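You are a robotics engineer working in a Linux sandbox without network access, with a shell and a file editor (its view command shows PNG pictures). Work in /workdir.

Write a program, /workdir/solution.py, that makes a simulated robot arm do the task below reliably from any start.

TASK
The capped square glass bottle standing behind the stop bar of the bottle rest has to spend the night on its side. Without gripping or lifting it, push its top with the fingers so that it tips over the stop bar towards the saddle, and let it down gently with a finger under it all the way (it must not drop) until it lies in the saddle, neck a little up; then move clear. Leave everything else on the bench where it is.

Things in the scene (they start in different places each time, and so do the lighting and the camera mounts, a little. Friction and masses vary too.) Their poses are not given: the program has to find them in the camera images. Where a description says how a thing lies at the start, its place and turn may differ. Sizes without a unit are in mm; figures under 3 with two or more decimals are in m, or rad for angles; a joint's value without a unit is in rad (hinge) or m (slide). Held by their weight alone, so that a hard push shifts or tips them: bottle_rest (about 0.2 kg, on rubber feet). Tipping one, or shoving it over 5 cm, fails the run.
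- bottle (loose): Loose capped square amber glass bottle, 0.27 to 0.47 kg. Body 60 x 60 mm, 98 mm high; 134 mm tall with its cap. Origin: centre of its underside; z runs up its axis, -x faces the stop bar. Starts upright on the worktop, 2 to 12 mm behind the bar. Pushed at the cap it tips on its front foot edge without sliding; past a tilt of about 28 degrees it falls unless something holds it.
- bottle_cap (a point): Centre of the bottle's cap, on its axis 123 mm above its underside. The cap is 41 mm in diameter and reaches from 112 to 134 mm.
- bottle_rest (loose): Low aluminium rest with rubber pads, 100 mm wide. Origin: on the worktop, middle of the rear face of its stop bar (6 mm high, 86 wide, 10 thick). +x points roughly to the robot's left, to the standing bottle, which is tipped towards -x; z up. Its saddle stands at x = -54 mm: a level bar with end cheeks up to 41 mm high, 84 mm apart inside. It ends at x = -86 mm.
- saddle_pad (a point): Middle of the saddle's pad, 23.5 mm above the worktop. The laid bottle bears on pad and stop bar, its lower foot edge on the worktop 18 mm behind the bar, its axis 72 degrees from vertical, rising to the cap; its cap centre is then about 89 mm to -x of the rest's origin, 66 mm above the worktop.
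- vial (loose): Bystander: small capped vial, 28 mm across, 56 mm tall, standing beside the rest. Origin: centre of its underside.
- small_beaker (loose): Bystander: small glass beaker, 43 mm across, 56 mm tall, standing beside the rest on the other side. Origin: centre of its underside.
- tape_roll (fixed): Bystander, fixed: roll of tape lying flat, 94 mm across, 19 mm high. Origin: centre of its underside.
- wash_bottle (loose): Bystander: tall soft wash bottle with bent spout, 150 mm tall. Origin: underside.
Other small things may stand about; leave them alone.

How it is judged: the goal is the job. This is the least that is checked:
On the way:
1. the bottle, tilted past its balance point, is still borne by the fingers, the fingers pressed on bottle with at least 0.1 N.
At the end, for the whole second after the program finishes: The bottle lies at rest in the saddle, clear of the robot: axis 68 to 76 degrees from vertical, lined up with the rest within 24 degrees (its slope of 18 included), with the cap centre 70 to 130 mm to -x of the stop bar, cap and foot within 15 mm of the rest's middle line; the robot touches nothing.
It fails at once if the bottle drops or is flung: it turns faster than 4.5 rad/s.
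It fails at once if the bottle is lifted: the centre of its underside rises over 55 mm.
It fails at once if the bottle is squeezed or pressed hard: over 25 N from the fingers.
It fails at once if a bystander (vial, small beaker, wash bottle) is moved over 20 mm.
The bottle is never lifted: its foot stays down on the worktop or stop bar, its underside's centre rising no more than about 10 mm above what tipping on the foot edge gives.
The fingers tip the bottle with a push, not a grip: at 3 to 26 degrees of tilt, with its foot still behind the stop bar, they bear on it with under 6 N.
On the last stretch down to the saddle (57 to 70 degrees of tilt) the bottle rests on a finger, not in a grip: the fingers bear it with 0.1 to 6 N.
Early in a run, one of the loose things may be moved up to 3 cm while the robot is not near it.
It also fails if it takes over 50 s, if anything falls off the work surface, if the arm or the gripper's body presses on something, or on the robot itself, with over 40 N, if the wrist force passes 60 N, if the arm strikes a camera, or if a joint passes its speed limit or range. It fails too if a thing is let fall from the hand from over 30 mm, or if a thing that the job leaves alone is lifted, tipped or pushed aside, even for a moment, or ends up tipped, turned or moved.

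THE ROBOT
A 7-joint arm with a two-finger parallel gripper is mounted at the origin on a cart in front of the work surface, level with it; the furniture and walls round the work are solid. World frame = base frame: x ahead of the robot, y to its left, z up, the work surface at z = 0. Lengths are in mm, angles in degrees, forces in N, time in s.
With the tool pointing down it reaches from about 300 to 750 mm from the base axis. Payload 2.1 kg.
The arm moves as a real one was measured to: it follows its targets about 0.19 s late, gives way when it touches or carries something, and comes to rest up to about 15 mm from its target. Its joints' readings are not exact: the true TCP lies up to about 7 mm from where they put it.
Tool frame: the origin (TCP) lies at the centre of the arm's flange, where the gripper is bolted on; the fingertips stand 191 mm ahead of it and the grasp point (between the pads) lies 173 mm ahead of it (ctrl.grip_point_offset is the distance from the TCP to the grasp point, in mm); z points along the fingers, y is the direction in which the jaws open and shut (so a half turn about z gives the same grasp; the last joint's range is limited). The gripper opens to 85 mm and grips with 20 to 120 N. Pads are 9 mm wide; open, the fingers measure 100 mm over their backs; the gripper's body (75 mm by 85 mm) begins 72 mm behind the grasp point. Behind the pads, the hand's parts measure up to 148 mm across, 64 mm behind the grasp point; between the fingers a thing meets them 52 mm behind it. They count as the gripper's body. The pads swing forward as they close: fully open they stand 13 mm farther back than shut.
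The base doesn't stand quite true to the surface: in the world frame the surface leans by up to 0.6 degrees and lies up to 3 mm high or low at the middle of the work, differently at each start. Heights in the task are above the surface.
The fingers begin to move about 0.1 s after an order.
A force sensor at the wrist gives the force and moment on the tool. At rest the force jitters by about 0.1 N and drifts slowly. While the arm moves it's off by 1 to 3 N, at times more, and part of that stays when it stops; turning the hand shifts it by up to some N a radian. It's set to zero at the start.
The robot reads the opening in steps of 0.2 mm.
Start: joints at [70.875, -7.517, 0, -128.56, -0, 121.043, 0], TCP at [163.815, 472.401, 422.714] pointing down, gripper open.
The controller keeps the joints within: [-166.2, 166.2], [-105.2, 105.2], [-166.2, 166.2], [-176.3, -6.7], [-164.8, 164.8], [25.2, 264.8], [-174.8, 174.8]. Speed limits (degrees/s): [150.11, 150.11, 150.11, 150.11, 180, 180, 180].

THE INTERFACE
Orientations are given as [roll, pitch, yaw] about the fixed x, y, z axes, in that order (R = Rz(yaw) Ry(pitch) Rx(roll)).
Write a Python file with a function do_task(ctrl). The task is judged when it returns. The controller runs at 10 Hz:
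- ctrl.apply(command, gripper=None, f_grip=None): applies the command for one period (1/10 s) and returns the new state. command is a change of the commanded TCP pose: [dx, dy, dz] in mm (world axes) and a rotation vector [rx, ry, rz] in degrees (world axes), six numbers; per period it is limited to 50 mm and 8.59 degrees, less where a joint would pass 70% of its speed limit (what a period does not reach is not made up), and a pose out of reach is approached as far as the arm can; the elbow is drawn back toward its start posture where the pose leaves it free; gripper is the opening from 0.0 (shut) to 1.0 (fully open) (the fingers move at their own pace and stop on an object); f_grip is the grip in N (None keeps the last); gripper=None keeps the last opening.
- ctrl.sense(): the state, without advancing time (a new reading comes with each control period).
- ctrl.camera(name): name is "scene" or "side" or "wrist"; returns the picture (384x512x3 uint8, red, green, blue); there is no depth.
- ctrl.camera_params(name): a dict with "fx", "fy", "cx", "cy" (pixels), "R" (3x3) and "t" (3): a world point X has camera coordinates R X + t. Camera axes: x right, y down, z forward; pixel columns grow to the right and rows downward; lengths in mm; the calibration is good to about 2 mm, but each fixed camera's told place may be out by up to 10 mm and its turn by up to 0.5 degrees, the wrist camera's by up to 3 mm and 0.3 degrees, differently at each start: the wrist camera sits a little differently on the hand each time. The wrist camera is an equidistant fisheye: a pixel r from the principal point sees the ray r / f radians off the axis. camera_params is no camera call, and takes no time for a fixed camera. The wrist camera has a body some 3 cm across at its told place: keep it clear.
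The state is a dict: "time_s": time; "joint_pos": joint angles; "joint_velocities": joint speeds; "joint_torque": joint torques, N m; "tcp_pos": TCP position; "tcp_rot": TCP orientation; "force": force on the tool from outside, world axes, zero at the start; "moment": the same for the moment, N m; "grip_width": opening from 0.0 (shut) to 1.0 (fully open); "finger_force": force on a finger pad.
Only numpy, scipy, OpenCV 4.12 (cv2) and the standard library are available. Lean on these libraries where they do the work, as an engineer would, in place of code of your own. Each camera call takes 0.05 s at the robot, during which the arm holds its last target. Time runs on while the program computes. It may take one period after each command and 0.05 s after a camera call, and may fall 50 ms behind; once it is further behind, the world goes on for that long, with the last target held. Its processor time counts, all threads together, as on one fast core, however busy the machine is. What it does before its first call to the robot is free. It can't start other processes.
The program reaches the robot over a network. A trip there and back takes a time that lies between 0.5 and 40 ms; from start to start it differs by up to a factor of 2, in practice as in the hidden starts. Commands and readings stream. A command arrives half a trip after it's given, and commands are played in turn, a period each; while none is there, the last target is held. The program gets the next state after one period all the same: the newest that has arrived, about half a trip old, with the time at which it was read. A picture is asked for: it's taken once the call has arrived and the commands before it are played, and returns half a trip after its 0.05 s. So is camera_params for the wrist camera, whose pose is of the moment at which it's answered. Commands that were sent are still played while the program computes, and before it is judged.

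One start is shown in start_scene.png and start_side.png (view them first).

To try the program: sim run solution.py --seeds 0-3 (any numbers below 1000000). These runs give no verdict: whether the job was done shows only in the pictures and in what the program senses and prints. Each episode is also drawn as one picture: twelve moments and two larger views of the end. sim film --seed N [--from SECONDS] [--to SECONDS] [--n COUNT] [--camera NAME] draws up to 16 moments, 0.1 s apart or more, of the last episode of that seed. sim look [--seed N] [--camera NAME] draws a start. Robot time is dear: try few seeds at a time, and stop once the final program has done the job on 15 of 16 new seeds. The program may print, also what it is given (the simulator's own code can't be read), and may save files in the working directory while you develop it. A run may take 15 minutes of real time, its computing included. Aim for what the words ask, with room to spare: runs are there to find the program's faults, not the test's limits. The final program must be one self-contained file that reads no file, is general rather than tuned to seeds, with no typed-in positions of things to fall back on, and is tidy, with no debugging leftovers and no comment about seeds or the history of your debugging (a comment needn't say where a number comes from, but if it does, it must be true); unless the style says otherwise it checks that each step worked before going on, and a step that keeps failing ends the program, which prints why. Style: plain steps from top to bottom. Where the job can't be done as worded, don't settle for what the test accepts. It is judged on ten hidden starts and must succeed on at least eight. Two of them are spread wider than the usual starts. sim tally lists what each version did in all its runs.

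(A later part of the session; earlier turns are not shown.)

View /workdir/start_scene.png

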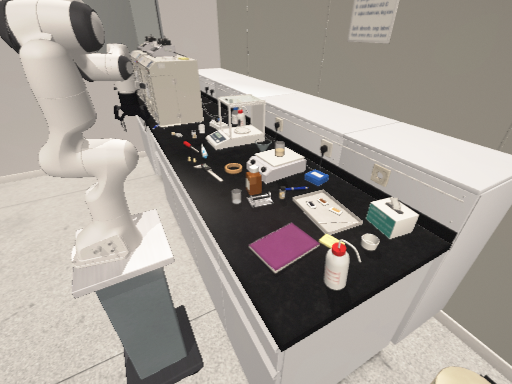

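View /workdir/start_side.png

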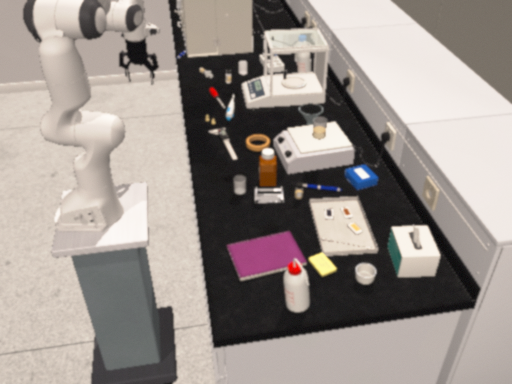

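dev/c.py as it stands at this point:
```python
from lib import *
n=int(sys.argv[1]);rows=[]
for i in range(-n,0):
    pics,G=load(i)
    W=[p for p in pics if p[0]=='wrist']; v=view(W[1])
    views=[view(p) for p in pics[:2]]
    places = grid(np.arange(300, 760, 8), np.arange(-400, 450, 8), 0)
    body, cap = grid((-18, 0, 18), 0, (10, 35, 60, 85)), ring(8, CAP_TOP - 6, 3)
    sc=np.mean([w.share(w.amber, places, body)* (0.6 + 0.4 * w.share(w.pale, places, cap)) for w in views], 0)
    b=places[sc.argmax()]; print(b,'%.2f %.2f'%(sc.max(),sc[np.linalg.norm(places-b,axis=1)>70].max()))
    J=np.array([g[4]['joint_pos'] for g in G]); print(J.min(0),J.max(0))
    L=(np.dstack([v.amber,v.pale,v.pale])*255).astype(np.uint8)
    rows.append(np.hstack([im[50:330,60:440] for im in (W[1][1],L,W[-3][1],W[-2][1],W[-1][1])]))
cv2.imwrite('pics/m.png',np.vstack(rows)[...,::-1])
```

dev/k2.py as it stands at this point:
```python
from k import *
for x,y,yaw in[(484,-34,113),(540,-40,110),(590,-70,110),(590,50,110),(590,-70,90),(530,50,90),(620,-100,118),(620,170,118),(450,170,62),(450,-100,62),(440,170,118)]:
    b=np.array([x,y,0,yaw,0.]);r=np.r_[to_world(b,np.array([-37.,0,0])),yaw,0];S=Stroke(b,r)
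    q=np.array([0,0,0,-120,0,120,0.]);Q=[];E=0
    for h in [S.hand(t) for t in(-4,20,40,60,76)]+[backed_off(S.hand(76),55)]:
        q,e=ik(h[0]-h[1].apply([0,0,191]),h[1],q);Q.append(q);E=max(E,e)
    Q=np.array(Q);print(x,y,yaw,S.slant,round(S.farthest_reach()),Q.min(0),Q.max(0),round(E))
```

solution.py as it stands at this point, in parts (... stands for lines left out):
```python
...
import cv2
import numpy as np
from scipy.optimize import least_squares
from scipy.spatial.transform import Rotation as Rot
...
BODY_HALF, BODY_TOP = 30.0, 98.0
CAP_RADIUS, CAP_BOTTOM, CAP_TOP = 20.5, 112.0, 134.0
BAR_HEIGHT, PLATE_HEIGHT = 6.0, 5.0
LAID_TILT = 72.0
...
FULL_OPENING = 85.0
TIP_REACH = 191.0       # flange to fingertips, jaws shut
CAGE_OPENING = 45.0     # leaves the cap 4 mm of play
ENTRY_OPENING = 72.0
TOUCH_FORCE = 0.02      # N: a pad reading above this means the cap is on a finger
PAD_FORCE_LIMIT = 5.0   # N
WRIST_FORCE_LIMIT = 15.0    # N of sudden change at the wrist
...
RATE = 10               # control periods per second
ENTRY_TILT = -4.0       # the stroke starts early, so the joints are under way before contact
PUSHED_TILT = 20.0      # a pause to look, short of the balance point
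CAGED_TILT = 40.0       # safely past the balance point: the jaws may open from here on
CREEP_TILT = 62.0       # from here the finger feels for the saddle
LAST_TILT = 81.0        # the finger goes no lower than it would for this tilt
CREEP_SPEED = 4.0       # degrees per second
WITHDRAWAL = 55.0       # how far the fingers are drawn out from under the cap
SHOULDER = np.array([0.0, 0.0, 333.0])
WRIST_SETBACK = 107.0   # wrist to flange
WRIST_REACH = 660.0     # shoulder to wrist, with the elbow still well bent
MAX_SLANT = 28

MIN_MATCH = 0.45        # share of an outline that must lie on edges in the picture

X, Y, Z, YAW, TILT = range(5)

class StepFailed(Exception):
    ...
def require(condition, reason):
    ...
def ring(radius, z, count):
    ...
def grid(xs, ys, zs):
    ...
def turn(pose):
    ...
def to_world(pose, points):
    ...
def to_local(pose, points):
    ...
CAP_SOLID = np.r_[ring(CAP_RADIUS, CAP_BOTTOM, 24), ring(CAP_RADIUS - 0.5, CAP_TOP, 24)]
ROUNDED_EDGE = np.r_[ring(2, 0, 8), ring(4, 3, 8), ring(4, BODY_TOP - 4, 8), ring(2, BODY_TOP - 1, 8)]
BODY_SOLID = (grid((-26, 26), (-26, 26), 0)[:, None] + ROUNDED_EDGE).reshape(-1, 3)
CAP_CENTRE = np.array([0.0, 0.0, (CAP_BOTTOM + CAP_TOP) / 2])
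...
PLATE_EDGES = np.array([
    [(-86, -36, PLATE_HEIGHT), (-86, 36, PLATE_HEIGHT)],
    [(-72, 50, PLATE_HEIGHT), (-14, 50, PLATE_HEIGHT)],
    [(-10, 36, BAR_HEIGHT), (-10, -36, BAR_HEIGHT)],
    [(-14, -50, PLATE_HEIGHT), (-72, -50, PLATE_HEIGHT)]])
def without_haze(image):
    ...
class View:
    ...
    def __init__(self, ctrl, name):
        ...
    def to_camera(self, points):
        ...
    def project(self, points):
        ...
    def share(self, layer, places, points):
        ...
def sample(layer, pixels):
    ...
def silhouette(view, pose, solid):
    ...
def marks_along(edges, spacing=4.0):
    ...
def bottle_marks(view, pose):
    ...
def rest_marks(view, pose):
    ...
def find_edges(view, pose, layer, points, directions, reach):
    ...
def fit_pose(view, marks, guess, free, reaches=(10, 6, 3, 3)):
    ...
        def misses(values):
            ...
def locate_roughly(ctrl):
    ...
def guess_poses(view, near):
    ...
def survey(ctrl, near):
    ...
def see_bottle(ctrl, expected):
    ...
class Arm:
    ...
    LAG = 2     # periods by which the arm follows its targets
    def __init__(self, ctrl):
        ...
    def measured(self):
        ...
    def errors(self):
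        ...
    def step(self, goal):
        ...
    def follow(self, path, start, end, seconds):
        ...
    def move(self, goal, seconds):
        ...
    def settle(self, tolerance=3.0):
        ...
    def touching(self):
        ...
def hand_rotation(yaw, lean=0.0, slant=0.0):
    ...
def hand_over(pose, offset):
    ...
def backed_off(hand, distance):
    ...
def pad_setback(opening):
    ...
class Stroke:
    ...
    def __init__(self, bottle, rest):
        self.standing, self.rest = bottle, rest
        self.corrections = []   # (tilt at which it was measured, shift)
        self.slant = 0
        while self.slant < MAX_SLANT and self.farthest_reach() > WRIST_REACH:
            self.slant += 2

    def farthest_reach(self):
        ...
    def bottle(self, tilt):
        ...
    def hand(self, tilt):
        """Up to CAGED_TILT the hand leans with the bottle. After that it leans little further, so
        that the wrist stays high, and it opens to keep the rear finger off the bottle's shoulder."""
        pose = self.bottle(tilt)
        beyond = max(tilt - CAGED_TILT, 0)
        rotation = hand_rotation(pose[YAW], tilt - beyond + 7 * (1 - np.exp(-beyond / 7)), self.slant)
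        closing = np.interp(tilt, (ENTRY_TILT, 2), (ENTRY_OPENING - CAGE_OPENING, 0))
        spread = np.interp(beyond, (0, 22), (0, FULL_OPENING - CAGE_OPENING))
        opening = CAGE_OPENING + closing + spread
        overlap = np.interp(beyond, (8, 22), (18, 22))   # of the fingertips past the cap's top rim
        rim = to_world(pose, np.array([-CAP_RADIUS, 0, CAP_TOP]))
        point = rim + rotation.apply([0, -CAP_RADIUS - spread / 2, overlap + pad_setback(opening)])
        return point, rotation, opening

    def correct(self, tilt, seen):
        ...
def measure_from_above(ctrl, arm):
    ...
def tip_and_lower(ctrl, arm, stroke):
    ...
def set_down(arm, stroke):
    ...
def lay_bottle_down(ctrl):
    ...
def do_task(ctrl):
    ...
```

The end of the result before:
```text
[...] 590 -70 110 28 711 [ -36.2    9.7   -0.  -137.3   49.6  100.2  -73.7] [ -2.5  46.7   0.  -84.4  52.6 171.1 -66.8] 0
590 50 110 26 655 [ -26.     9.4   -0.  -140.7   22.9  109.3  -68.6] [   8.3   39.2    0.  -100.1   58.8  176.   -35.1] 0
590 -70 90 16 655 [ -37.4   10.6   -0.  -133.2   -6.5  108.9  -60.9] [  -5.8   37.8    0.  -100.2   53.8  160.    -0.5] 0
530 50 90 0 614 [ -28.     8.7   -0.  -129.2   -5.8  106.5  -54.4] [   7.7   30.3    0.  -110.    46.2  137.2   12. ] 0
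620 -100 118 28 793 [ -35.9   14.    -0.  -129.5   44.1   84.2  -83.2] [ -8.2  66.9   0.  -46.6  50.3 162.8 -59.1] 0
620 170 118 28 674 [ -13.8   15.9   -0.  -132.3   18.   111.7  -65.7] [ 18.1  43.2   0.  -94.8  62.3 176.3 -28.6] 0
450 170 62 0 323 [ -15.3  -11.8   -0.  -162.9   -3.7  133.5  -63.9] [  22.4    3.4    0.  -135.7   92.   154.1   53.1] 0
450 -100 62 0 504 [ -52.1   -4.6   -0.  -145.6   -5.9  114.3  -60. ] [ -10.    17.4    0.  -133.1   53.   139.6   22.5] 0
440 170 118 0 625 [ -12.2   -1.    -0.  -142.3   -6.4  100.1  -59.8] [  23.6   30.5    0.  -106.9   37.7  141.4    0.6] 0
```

```bash
cd /workdir; sed -i 's/^WRIST_REACH = 660.0/WRIST_REACH = 700.0/' solution.py; (cat solution.py dev/rec.py; echo "WRIST_REACH=400") > dev/forced.py; sim run dev/forced.py --seeds 1,35,14; python3 dev/c.py 3; sim tally | tail -3
```

View /workdir/pics/m.png

```text
seed 1: ran (35.78 s, 0.16 s of it while the program computed)
  peaks (forces smoothed over 0.04 s; joint_speed as a share of its limit): {'wrist_N': 1.87, 'joint_speed': 0.27}
  printed:
    4.2 bott [586.1 134.9  -0.8  93.7   0. ] d [ 0.1 -1.1 -0.8 -0.3  0. ] q 0.76
    4.2 rest [585.8  97.7  -0.8  93.5   0. ] d [-2.9  0.6  0.  -0.5  0. ] q 0.94
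    6.2 bott [587.7 135.6  -0.8  94.5   0. ] d [ 1.6  0.7 -0.8  0.5  0. ] q 0.95
    6.2 rest [587.2  98.3  -0.8  93.9   0. ] d [-1.6  2.3  0.  -0.1  0. ] q 0.94
    gap/aside [ 7.2 -3.1  0. ] dyaw 0.6 slant 28
    10.7 bott [585.4 141.3   2.7  93.9  -0.1] d [-2.3  5.7  3.5 -0.6 -0.1] q 0.81 cap/tool [ -5.1   2.6 167.6] f 0.00
    16.7 bott [587.2 136.9  14.   94.   21.9] d [-0.6  3.1  4.5 -0.5  1.9] q 0.89 cap/tool [ -4.6  -0.1 177. ] f 0.11
    21.7 bott [587.8 129.6  21.1  94.1  42.5] d [ 0.   2.1 -0.3 -0.4  2.5] q 0.87 cap/tool [ -6.7   5.3 181.8] f 0.19
    34.4 bott [587.5 126.2  28.   94.7  71.9] d [-1.1 -0.   0.3  0.8 -0.1] q 0.83 cap/tool [-19.6  19.5 295.9] f 0.00
    The bottle lies in the saddle: tilt 71.9 degrees, cap 89 mm beyond the bar, cap -3.9 mm and foot -2.2 mm off the middle line
    contact 12.3..27.7 maxF 0.81 free at [18.4 18.5 18.6 18.7] max tool err [4.5 3.7 4.7] min z 62
    data/run_1799218477458.pkl
seed 35: ran (37.26 s, 0.16 s of it while the program computed)
  peaks (forces smoothed over 0.04 s; joint_speed as a share of its limit): {'wrist_N': 0.88, 'joint_speed': 0.2}
  printed:
    4.8 bott [483.  -35.8  -1.6 113.    0. ] d [-1.  -1.8 -1.6  3.   0. ] q 0.92
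    4.8 rest [491.  -70.3  -1.6 109.9   0. ] d [ 2.1  3.4  0.  -0.1  0. ] q 0.94
    6.9 bott [484.3 -34.1  -1.3 113.2   0. ] d [-1.6 -1.3 -1.3  3.2  0. ] q 0.95
    6.9 rest [492.8 -68.9  -1.3 109.8   0. ] d [ 2.   3.6  0.  -0.2  0. ] q 0.92
    gap/aside [ 5.6 -3.8  0. ] dyaw 3.5 slant 28
    12.3 bott [486.  -29.4   2.6 112.8  -0.5] d [ 1.6  4.7  3.9 -0.5 -0.5] q 0.92 cap/tool [  0.9   3.6 170.4] f 0.00
    18.3 bott [482.7 -33.7  11.1 112.3  20.4] d [-2.4  2.   2.1 -0.9  0.4] q 0.90 cap/tool [ -6.6  -2.9 178.1] f 0.09
    23.3 bott [481.9 -36.5  20.  110.3  43.7] d [-4.2  4.9  1.1 -1.7  3.7] q 0.90 cap/tool [-11.1   2.9 181.1] f 0.17
    35.9 bott [485.4 -42.3  27.5 109.5  72.3] d [-3.3 -1.5  0.2 -0.3  0.3] q 0.81 cap/tool [-15.1  22.9 299.6] f 0.00
    The bottle lies in the saddle: tilt 72.3 degrees, cap 90 mm beyond the bar, cap -1.4 mm and foot -1.9 mm off the middle line
    contact 14.1..29.2 maxF 0.43 free at [20.8 20.9 21. ] max tool err [1.9 3.  4.1] min z 59
    data/run_1799218475506.pkl
seed 14: ran (37.18 s, 0.16 s of it while the program computed)
  peaks (forces smoothed over 0.04 s; joint_speed as a share of its limit): {'wrist_N': 1.25, 'joint_speed': 0.7}
  printed:
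    4.2 bott [481.6 127.4  -4.6 108.    0. ] d [-0.4 -1.6 -4.6  2.   0. ] q 0.80
    4.2 rest [493.7  86.3  -4.6 106.4   0. ] d [2.2 1.4 0.  0.4 0. ] q 0.86
    6.3 bott [482.  128.   -2.6 108.    0. ] d [ 6.3  0.6 -2.6  2.   0. ] q 0.90
    6.3 rest [494.3  87.7  -2.6 106.4   0. ] d [0.4 1.9 0.  0.4 0. ] q 0.89
    gap/aside [12.1  0.4  0. ] dyaw 1.5 slant 28
    11.4 bott [478.8 132.9   1.3 108.1  -0.7] d [-3.2  4.9  3.9  0.1 -0.7] q 0.83 cap/tool [ -3.5   2.  167.4] f 0.00
    17.5 bott [482.3 126.5  13.5 107.9  19.6] d [-0.2  0.2  5.9 -0.1 -0.4] q 0.85 cap/tool [ -3.   -2.8 175.3] f 0.15
    22.5 bott [482.8 118.5  20.  108.4  40.3] d [-1.8 -1.  -1.8  0.4  0.3] q 0.84 cap/tool [ -7.7   2.9 180.2] f 0.23
    35.8 bott [486.9 114.6  27.5 106.3  71.5] d [ 0.1  0.1  1.5 -0.2 -0.5] q 0.77 cap/tool [-18.9  21.  295.3] f 0.00
    The bottle lies in the saddle: tilt 71.5 degrees, cap 89 mm beyond the bar, cap -0.1 mm and foot -0.5 mm off the middle line
    contact 13.2..29.1 maxF 0.57 free at [19.5 19.6 19.7] max tool err [4.5 2.5 5.1] min z 58
    data/run_1799218479445.pkl
seed 1 drawn, picture: /workdir/pics/film_17_1.png
seed 14 drawn, picture: /workdir/pics/film_17_14.png
seed 35 drawn, picture: /workdir/pics/film_17_35.png
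3 run
[484. -40.   0.] 0.92 0.49
[ -53.9  -28.   -42.9 -163.4   -9.6  110.7  -85.3] [  70.9   30.5   16.5 -114.2   64.9  177.6    1.7]
[580. 112.   0.] 1.00 0.46
[ -80.4  -14.4  -20.  -142.2  -43.7  120.8  -54.5] [  70.9   50.7   72.9 -107.7   44.2  179.    48.3]
[476. 120.   0.] 0.97 0.39
[ -52.9  -51.7 -112.9 -163.4  -25.   121.1  -44.6] [ 105.    -2.6   65.4 -125.7   21.1  185.8   19.4]
version 5, dev/recorded.py: 5 runs, on seeds 13,20,25,35-36; peak wrist force 1 N, highest fall 0 mm, largest shift of a thing to be left alone 1 mm
version 6, dev/forced.py: 3 runs, on seeds 1,14,35; peak wrist force 2 N, highest fall 0 mm, largest shift of a thing to be left alone 1 mm
The program as it stands hasn't run.
```

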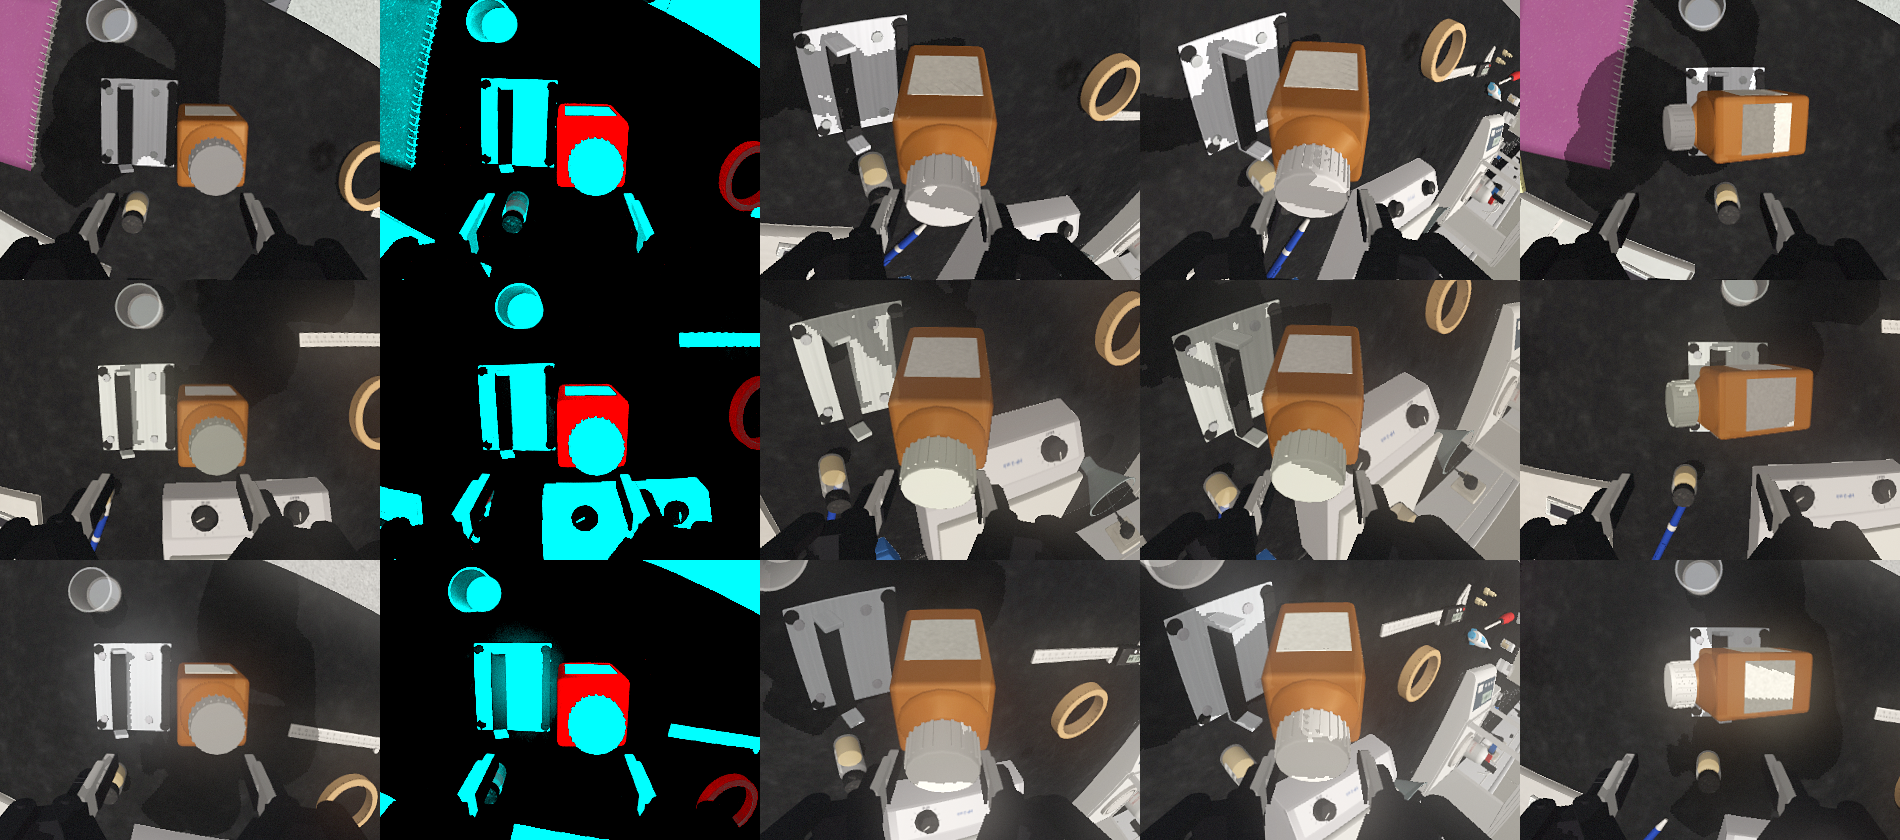

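```bash
cd /workdir; python3 - <<'E'
s=open('solution.py').read()
def rep(a,b):
    global s
    assert s.count(a)==1,a
    s=s.replace(a,b)
rep('''        rotation = hand_rotation(pose[YAW], tilt - beyond + 7 * (1 - np.exp(-beyond / 7)), self.slant)
''','''        lean = tilt - beyond + 7 * (1 - np.exp(-beyond / 7))
        slant = np.interp(tilt, (PUSHED_TILT, CREEP_TILT), (0, self.slant))
        rotation = hand_rotation(pose[YAW], lean, slant)
''')
rep("        self.slant = 0\n","        self.slant = 0          # no more than the arm needs to reach the end of the stroke\n")
open('solution.py','w').write(s)
E
sed -i 's/(-4,20,40,60,76)/(-4,20,30,40,50,60,76)/' dev/k2.py; python3 dev/k2.py;  (cat solution.py dev/rec.py; echo "WRIST_REACH=560") > dev/forced.py; sim run dev/forced.py --seeds 1,35; python3 dev/c.py 2; sim film --seed 35 --from 20 --to 35 --n 6 --camera side
```

```text
[[  0.3   0.9   0.  163.8]
 [  0.9  -0.3   0.  472.4]
 [  0.    0.   -1.  422.7]
 [  0.    0.    0.    1. ]]
484 -34 113 8 694 [ -32.6   -0.2   -0.  -141.6   -6.    91.4  -65.8] [ -1.9  40.9   0.  -88.2  33.8 143.  -20.1] 0
540 -40 110 18 693 [ -34.2    8.2   -0.  -130.4   -5.8   97.7  -66.6] [ -2.2  41.7   0.  -89.5  44.4 140.  -17.8] 0
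590 -70 110 28 711 [ -36.2   15.8   -0.  -119.5   -5.3   99.1  -68.5] [ -4.9  46.7   0.  -84.   52.6 136.8 -21. ] 0
590 50 110 16 699 [ -24.7   16.1   -0.  -118.7   -5.6  101.4  -60.6] [  6.9  43.3   0.  -88.1  48.  135.6  -9.1] 0
590 -70 90 8 692 [ -36.5   17.    -0.  -117.3   -5.6  101.4  -54.8] [ -4.6  41.7   0.  -89.9  45.6 134.5  -0.7] 0
530 50 90 0 614 [ -28.     8.7   -0.  -129.2   -5.8  106.5  -54.4] [   7.7   30.3    0.  -110.    46.2  137.2   12. ] 0
620 -100 118 28 793 [ -35.9   20.2   -0.  -112.8   -4.6   83.6  -62.4] [ -7.5  66.9   0.  -46.6  46.7 135.3 -32.3] 0
620 170 118 24 692 [ -13.5   24.    -0.  -106.5   -5.2  106.8  -62.1] [ 17.3  44.9   0.  -86.5  57.6 131.1  -7.3] 0
450 170 62 0 323 [ -15.3  -12.8   -0.  -162.9   -3.7  133.5  -63.9] [  22.4    3.4    0.  -135.7   92.   154.1   53.1] 0
450 -100 62 0 504 [ -52.1   -4.6   -0.  -145.6   -5.9  114.3  -60. ] [ -10.    17.4    0.  -133.1   53.   139.6   22.5] 0
440 170 118 0 625 [ -12.2   -1.    -0.  -142.3   -6.4  100.1  -59.8] [  23.6   30.5    0.  -106.9   37.7  141.4    0.6] 0
seed 1: ran (35.83 s, 0.1 s of it while the program computed)
  peaks (forces smoothed over 0.04 s; joint_speed as a share of its limit): {'wrist_N': 1.1, 'joint_speed': 0.25}
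  printed:
    4.1 bott [586.1 134.9  -0.8  93.7   0. ] d [ 0.1 -1.1 -0.8 -0.3  0. ] q 0.76
    4.2 rest [585.8  97.7  -0.8  93.5   0. ] d [-2.9  0.6  0.  -0.5  0. ] q 0.94
    6.2 bott [587.7 135.6  -0.8  94.5   0. ] d [ 1.6  0.7 -0.8  0.5  0. ] q 0.95
    6.2 rest [587.2  98.3  -0.8  93.9   0. ] d [-1.6  2.3  0.  -0.1  0. ] q 0.94
    gap/aside [ 7.2 -3.1  0. ] dyaw 0.6 slant 18
    10.7 bott [587.5 136.6   1.8  93.9  -0.8] d [-0.2  1.   2.6 -0.5 -0.8] q 0.87 cap/tool [ -0.3   6.2 170.3] f 0.00
    16.7 bott [585.4 133.8   9.2  94.6  19.9] d [-2.5  0.  -0.3  0.1 -0.1] q 0.81 cap/tool [ -2.8  -0.3 181.4] f 0.10
    21.7 bott [583.3 129.4  18.2  94.7  42.5] d [-2.5  0.9 -0.   0.2  2.5] q 0.82 cap/tool [ -4.    4.9 182.1] f 0.19
    34.5 bott [586.7 124.3  29.2  92.9  72. ] d [-2.  -1.9  1.5 -1.1 -0. ] q 0.83 cap/tool [-22.1  23.7 295.5] f 0.00
    The bottle lies in the saddle: tilt 72.0 degrees, cap 91 mm beyond the bar, cap 0.9 mm and foot -1.3 mm off the middle line
    contact 12.5..27.8 maxF 0.54 free at [18.7 18.8 18.9 19. ] max tool err [3.9 3.2 1.5] min z 57
    data/run_1799218597128.pkl
seed 35: ran (36.31 s, 0.11 s of it while the program computed)
  peaks (forces smoothed over 0.04 s; joint_speed as a share of its limit): {'wrist_N': 1.11, 'joint_speed': 0.19}
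  printed:
    4.8 bott [483.  -35.8  -1.6 113.    0. ] d [-1.  -1.8 -1.6  3.   0. ] q 0.92
    4.8 rest [491.  -70.3  -1.6 109.9   0. ] d [ 2.1  3.4  0.  -0.1  0. ] q 0.94
    6.8 bott [484.3 -34.1  -1.3 113.2   0. ] d [-1.6 -1.3 -1.3  3.2  0. ] q 0.95
    6.9 rest [492.8 -68.9  -1.3 109.8   0. ] d [ 2.   3.6  0.  -0.2  0. ] q 0.92
    gap/aside [ 5.6 -3.8  0. ] dyaw 3.5 slant 28
    11.4 bott [485.4 -32.5   0.1 112.5  -0.9] d [ 1.1  1.6  1.4 -0.7 -0.9] q 0.93 cap/tool [  1.2   5.7 171.3] f 0.00
    17.4 bott [482.4 -35.3   8.2 112.9  19.2] d [-2.6  0.4 -0.7 -0.3 -0.8] q 0.84 cap/tool [ -3.1  -2.9 182.6] f 0.09
    22.4 bott [482.2 -37.2  19.1 110.6  43.3] d [-3.1  3.7  2.2 -1.4  3.3] q 0.88 cap/tool [ -7.4   2.7 182.1] f 0.15
    35.0 bott [485.4 -41.6  27.4 110.   72.2] d [-3.3 -0.7  0.2  0.2  0.2] q 0.85 cap/tool [-13.8  22.1 299.5] f 0.00
    The bottle lies in the saddle: tilt 72.2 degrees, cap 89 mm beyond the bar, cap -2.7 mm and foot -2.2 mm off the middle line
    contact 13.3..28.3 maxF 0.45 free at [19.9 20.  20.1 20.2] max tool err [2.4 3.7 2.1] min z 59
    data/run_1799218599327.pkl
seed 1 drawn, picture: /workdir/pics/film_19_1.png
seed 35 drawn, picture: /workdir/pics/film_19_35.png
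2 run
[580. 112.   0.] 1.00 0.46
[ -32.2  -14.4  -20.  -137.3   -4.3  120.8  -61.5] [  70.9   27.7   17.  -107.7   64.   134.    13.7]
[484. -40.   0.] 0.92 0.49
[ -53.9  -28.   -25.4 -149.6   -9.6  108.1  -75.2] [  70.9   30.6   16.6 -111.6   48.4  143.2    1.7]
picture: /workdir/pics/part_1_35.png
```

View /workdir/pics/part_1_35.png

```bash
cd /workdir; sed -n '1,50p;225,500p' solution.py
```

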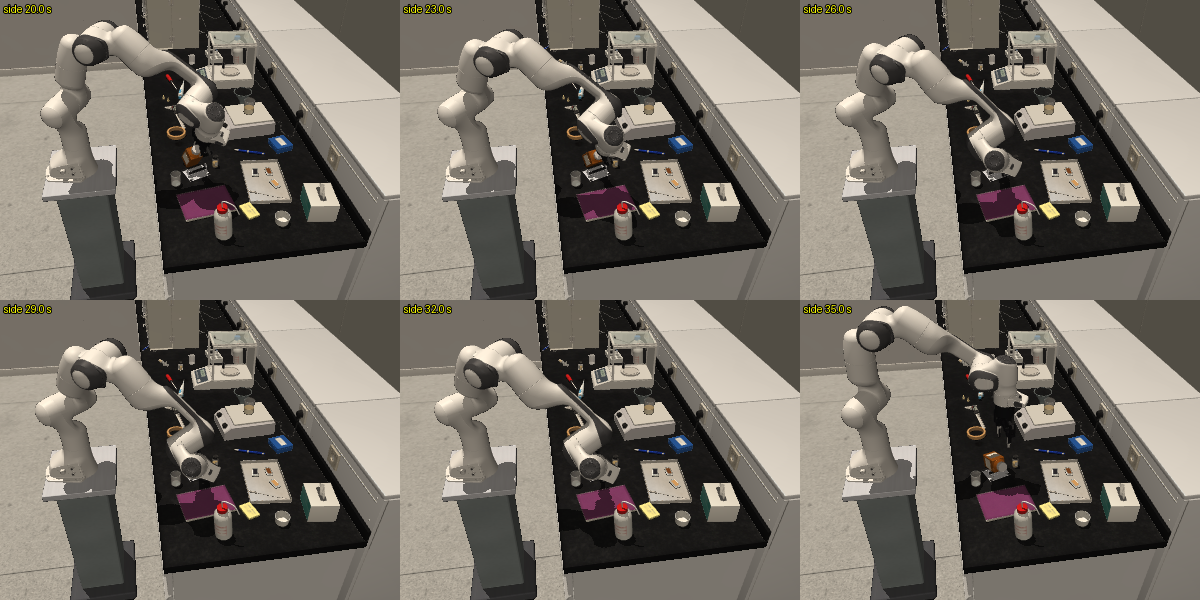

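```text
"""Tip the square bottle over the stop bar and let it down into the saddle.

The jaws are set round the cap, a little wider than the cap, so they never grip it.
The rear finger pushes the bottle to its balance point; from there the cap lies on
the front finger, which lets it down. Lengths are in mm, angles in degrees.

A pose of the bottle or the rest is [x, y, z, yaw, tilt], tilt being towards its own -x.
"""
import cv2
import numpy as np
from scipy.optimize import least_squares
from scipy.spatial.transform import Rotation as Rot

# Bottle and rest
BODY_HALF, BODY_TOP = 30.0, 98.0
CAP_RADIUS, CAP_BOTTOM, CAP_TOP = 20.5, 112.0, 134.0
BAR_HEIGHT, PLATE_HEIGHT = 6.0, 5.0
LAID_TILT = 72.0

# Hand
FULL_OPENING = 85.0
TIP_REACH = 191.0       # flange to fingertips, jaws shut
CAGE_OPENING = 45.0     # leaves the cap 4 mm of play
ENTRY_OPENING = 72.0
TOUCH_FORCE = 0.02      # N: a pad reading above this means the cap is on a finger
PAD_FORCE_LIMIT = 5.0   # N
WRIST_FORCE_LIMIT = 15.0    # N of sudden change at the wrist

# Motion
RATE = 10               # control periods per second
ENTRY_TILT = -4.0       # the stroke starts early, so the joints are under way before contact
PUSHED_TILT = 20.0      # a pause to look, short of the balance point
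CAGED_TILT = 40.0       # safely past the balance point: the jaws may open from here on
CREEP_TILT = 62.0       # from here the finger feels for the saddle
LAST_TILT = 81.0        # the finger goes no lower than it would for this tilt
CREEP_SPEED = 4.0       # degrees per second
WITHDRAWAL = 55.0       # how far the fingers are drawn out from under the cap
SHOULDER = np.array([0.0, 0.0, 333.0])
WRIST_SETBACK = 107.0   # wrist to flange
WRIST_REACH = 700.0     # shoulder to wrist, with the elbow still well bent
MAX_SLANT = 28

MIN_MATCH = 0.45        # share of an outline that must lie on edges in the picture

X, Y, Z, YAW, TILT = range(5)


class StepFailed(Exception):
    pass

    border = np.r_[grid((-91, -5), (-40, -20, 0, 20, 40), PLATE_HEIGHT),
                   grid((-80, -35, -14), (-55, 55), PLATE_HEIGHT)]
    offsets = grid(np.arange(-75, -25, 3), np.arange(-36, 37, 3), 0)
    candidates = []
    for yaw in range(42, 139, 4):
        spin = Rot.from_euler("z", yaw, degrees=True)
        places = bottle + spin.apply(offsets)
        score = (view.share(view.pale, places, spin.apply(plate))
                 - view.share(view.pale, places, spin.apply(border)))
        candidates.append((score.max(), *places[score.argmax()], yaw, 0.0))
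    rest = np.array(max(candidates)[1:])
    return np.r_[bottle, rest[YAW], 0.0], rest


def survey(ctrl, near):
    """The poses of the standing bottle and of the rest, from the wrist camera."""
    for _ in range(3):
        view = View(ctrl, "wrist")
        bottle, rest = guess_poses(view, near)
        bottle, bottle_match = fit_pose(view, bottle_marks, bottle, [X, Y, Z, YAW])
        rest[Z] = bottle[Z]
        rest, rest_match = fit_pose(view, rest_marks, rest, [X, Y, YAW])
        if min(bottle_match, rest_match) > MIN_MATCH:
            return bottle, rest
    raise StepFailed("the wrist camera does not show the bottle and the rest clearly")


def see_bottle(ctrl, expected):
    """The bottle's pose from the wrist camera, or None if it is not seen near the expected one."""
    for _ in range(3):
        pose, match = fit_pose(View(ctrl, "wrist"), bottle_marks, expected, [X, Y, Z, YAW, TILT],
                               reaches=(14, 8, 4, 3))
        if match > MIN_MATCH and np.all(np.abs(pose - expected) < (20, 20, 15, 12, 8)):
            return pose
    return None


# ---------------------------------------------------------------- arm

class Arm:
    """Moves the hand along paths, with PI feedback against the joints' friction.

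    A hand pose is (point, rotation, opening), the point lying TIP_REACH ahead of the flange.
    """
    LAG = 2     # periods by which the arm follows its targets

    def __init__(self, ctrl):
        self.ctrl = ctrl
        self.state = ctrl.sense()
        self.sent = self.measured()
        self.goal = (*self.sent, FULL_OPENING)
        self.goals = [self.goal] * (self.LAG + 1)
        self.point_trim, self.turn_trim = np.zeros(3), np.zeros(3)
        self.idle_force = self.state["force"]

    def measured(self):
        rotation = Rot.from_euler("xyz", self.state["tcp_rot"], degrees=True)
        return self.state["tcp_pos"] + rotation.apply([0, 0, TIP_REACH]), rotation

    def errors(self):
        point, rotation = self.measured()
        due_point, due_rotation, _ = self.goals[0]
        return due_point - point, (due_rotation * rotation.inv()).as_rotvec(degrees=True)

    def step(self, goal):
        point_error, turn_error = self.errors()
        self.point_trim = np.clip(self.point_trim + 0.25 * point_error, -25, 25)
        self.turn_trim = np.clip(self.turn_trim + 0.15 * turn_error, -4, 4)
        point = goal[0] + self.point_trim + 0.35 * point_error
        rotation = Rot.from_rotvec(self.turn_trim + 0.2 * turn_error, degrees=True) * goal[1]

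        flange_shift = (point - rotation.apply([0, 0, TIP_REACH])
                        - self.sent[0] + self.sent[1].apply([0, 0, TIP_REACH]))
        command = np.r_[flange_shift, (rotation * self.sent[1].inv()).as_rotvec(degrees=True)]
        self.state = self.ctrl.apply(command, gripper=goal[2] / FULL_OPENING, f_grip=20)
        self.sent, self.goal, self.goals = (point, rotation), goal, self.goals[1:] + [goal]

        force = self.state["force"]
        require(np.linalg.norm(force - self.idle_force) < WRIST_FORCE_LIMIT, "the hand ran into something")
        require(self.state["finger_force"] < PAD_FORCE_LIMIT, "the fingers press too hard")
        self.idle_force = self.idle_force + 0.03 * (force - self.idle_force)

    def follow(self, path, start, end, seconds):
        """Run through path(start) .. path(end), starting and stopping gently."""
        count = round(seconds * RATE)
        for phase in np.arange(1, count + 1) / count:
            self.step(path(start + (end - start) * (1 - np.cos(np.pi * phase)) / 2))

    def move(self, goal, seconds):
        point, rotation, opening = self.goal
        swing = (goal[1] * rotation.inv()).as_rotvec()
        self.follow(lambda part: (point + part * (goal[0] - point),
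                                  Rot.from_rotvec(part * swing) * rotation,
                                  opening + part * (goal[2] - opening)), 0, 1, seconds)

    def settle(self, tolerance=3.0):
        for waited in range(15):
            self.step(self.goal)
            if waited > self.LAG and np.linalg.norm(self.errors()[0]) < tolerance:
                return
        require(np.linalg.norm(self.errors()[0]) < 8, "the arm does not reach its target")

    def touching(self):
        return self.state["finger_force"] > TOUCH_FORCE


# ---------------------------------------------------------------- the tipping stroke

def hand_rotation(yaw, lean=0.0, slant=0.0):
    """Jaws along the direction of tipping, camera on the robot's side.

    The hand leans the way the bottle tips. A slant about the jaws' axis brings the wrist
    nearer to the robot and leaves the planes of the pads as they are.
    """
    return Rot.from_euler("ZXY", [yaw - 90, 180 + lean, slant], degrees=True)


def hand_over(pose, offset):
    """An upright, open hand at an offset from the bottle or the rest."""
    return to_world(pose, np.array(offset, float)), hand_rotation(pose[YAW]), ENTRY_OPENING


def backed_off(hand, distance):
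    point, rotation, opening = hand
    return point - rotation.apply([0, 0, distance]), rotation, opening


def pad_setback(opening):
    """How far the linkage draws the pads back from where they stand when shut."""
    return 57.0 - np.sqrt(57.2 ** 2 - (opening / 2 - 5.4) ** 2)


class Stroke:
    """The poses of bottle and hand as functions of the bottle's tilt."""

    def __init__(self, bottle, rest):
        self.standing, self.rest = bottle, rest
        self.corrections = []   # (tilt at which it was measured, shift)
        self.slant = 0          # no more than the arm needs to reach the end of the stroke
        while self.slant < MAX_SLANT and self.farthest_reach() > WRIST_REACH:
            self.slant += 2

    def farthest_reach(self):
        wrist = backed_off(self.hand(LAST_TILT), WITHDRAWAL + TIP_REACH + WRIST_SETBACK)[0]
        return np.linalg.norm(wrist - SHOULDER)

    def bottle(self, tilt):
        """The bottle turns on its front foot edge until its face meets the stop bar;
        then the foot edge slides back from the bar and the bottle squares up to the rest."""
        foot = to_local(self.rest, to_world(self.standing, np.array([-BODY_HALF, 0, 0])))
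        slide = BAR_HEIGHT * np.tan(np.radians(min(tilt, LAID_TILT))) - foot[X]
        foot[X] += max(slide, 0)
        yaw = np.interp(slide, (-2, 2), (self.standing[YAW], self.rest[YAW]))
        origin = to_world(np.r_[to_world(self.rest, foot), yaw, tilt], np.array([BODY_HALF, 0, 0]))
        for since, shift in self.corrections:
            origin = origin + shift * np.clip((tilt - since) / 8, 0, 1)
        return np.r_[origin, yaw, tilt]

    def hand(self, tilt):
        """Up to CAGED_TILT the hand leans with the bottle. After that it leans little further, so
        that the wrist stays high, and it opens to keep the rear finger off the bottle's shoulder."""
        pose = self.bottle(tilt)
        beyond = max(tilt - CAGED_TILT, 0)
        lean = tilt - beyond + 7 * (1 - np.exp(-beyond / 7))
        slant = np.interp(tilt, (PUSHED_TILT, CREEP_TILT), (0, self.slant))
        rotation = hand_rotation(pose[YAW], lean, slant)
        closing = np.interp(tilt, (ENTRY_TILT, 2), (ENTRY_OPENING - CAGE_OPENING, 0))
        spread = np.interp(beyond, (0, 22), (0, FULL_OPENING - CAGE_OPENING))
        opening = CAGE_OPENING + closing + spread
        overlap = np.interp(beyond, (8, 22), (18, 22))   # of the fingertips past the cap's top rim
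        rim = to_world(pose, np.array([-CAP_RADIUS, 0, CAP_TOP]))
        point = rim + rotation.apply([0, -CAP_RADIUS - spread / 2, overlap + pad_setback(opening)])
        return point, rotation, opening

    def correct(self, tilt, seen):
        """Bend the rest of the stroke, sideways and along the bottle, to where the bottle was seen."""
        planned, middle = self.bottle(tilt), CAP_CENTRE / 2
        offset = (to_local(planned, to_world(seen, middle)) - middle) * (0, 1, 1)
        self.corrections.append((tilt, turn(planned).apply(np.clip(offset, -6, 6))))


# ---------------------------------------------------------------- the job

def measure_from_above(ctrl, arm):
    """Bring the wrist camera over the stop bar; measure until two looks agree."""
    near = locate_roughly(ctrl)
    arm.move(hand_over(np.r_[near, 90, 0], (-45, -25, 200)), 3.5)
    arm.settle(5)
    bottle, rest = survey(ctrl, near)
    for _ in range(3):
        arm.move(hand_over(bottle, (-25, 0, 175)), 1.5)
        arm.settle()
        before = np.r_[bottle[:2], rest[:2]]
        bottle, rest = survey(ctrl, np.r_[bottle[:2], 0])
        if np.abs(np.r_[bottle[:2], rest[:2]] - before).max() < 8:
            return bottle, rest
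    raise StepFailed("the measurements of bottle and rest do not agree")


def tip_and_lower(ctrl, arm, stroke):
    """Push the bottle past its balance point and let it down to a little above the saddle."""
    for start, end, seconds in ((ENTRY_TILT, PUSHED_TILT, 5.5), (PUSHED_TILT, CAGED_TILT, 4.5)):
        arm.follow(stroke.hand, start, end, seconds)
        arm.settle()
        seen = see_bottle(ctrl, stroke.bottle(end))
        require(seen is not None or arm.touching(), "the bottle does not tip with the fingers")
        if seen is not None:
            stroke.correct(end, seen)
    require(arm.touching(), "the bottle, past its balance point, does not lie on the finger")

    arm.follow(stroke.hand, CAGED_TILT, CREEP_TILT, 4.5)
    require(arm.touching(), "the bottle did not stay on the finger")


def set_down(arm, stroke):
    """Creep down until the saddle has taken the weight and the finger is some way off the cap."""
    free_periods = 0
    for tilt in np.arange(CREEP_TILT, LAST_TILT, CREEP_SPEED / RATE):
        arm.step(stroke.hand(tilt))
        free_periods = 0 if arm.touching() else free_periods + 1
        if free_periods >= 0.8 * RATE:
            break
    arm.settle()
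    require(not arm.touching(), "the saddle does not take the bottle's weight")


def lay_bottle_down(ctrl):
    arm = Arm(ctrl)

    # 1. Find the bottle and the rest.
    bottle, rest = measure_from_above(ctrl, arm)
    gap, aside, _ = to_local(rest, bottle[:3]) - (BODY_HALF, 0, 0)
    require(-4 < gap < 28 and abs(aside) < 15,
            f"the bottle stands {gap:.0f} mm behind the bar and {aside:.0f} mm aside: it would miss the saddle")
    stroke = Stroke(bottle, rest)

    # 2. Lower the open jaws on either side of the cap.
    arm.move(backed_off(stroke.hand(ENTRY_TILT), 45), 2.0)
    arm.move(stroke.hand(ENTRY_TILT), 2.0)
    arm.settle(2)
    require(see_bottle(ctrl, bottle) is not None and not arm.touching(),
            "the cap does not stand free between the jaws")

    # 3. Push it over, let it down on the front finger and hand it to the saddle.
    tip_and_lower(ctrl, arm, stroke)
    set_down(arm, stroke)

    # 4. Draw the fingers out along their length and rise clear.
    arm.move(backed_off(arm.goal, WITHDRAWAL), 2.5)
    arm.move(hand_over(rest, (-65, -20, 175)), 2.5)
    arm.settle(6)

    # 5. See how it lies.
    laid = see_bottle(ctrl, Stroke(bottle, rest).bottle(LAID_TILT))
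    require(laid is not None, "the bottle is not seen lying in the saddle")
    cap, foot = to_local(rest, to_world(laid, CAP_CENTRE)), to_local(rest, laid[:3])
    report = (f"tilt {laid[TILT]:.1f} degrees, cap {-cap[X]:.0f} mm beyond the bar, "
              f"cap {cap[Y]:.1f} mm and foot {foot[Y]:.1f} mm off the middle line")
    require(68 < laid[TILT] < 76 and 70 < -cap[X] < 130 and max(abs(cap[Y]), abs(foot[Y])) < 15,
            "the bottle lies badly: " + report)
    print("The bottle lies in the saddle:", report)


def do_task(ctrl):
    try:
        lay_bottle_down(ctrl)
    except StepFailed as failure:
        print("Stopped:", failure)
```

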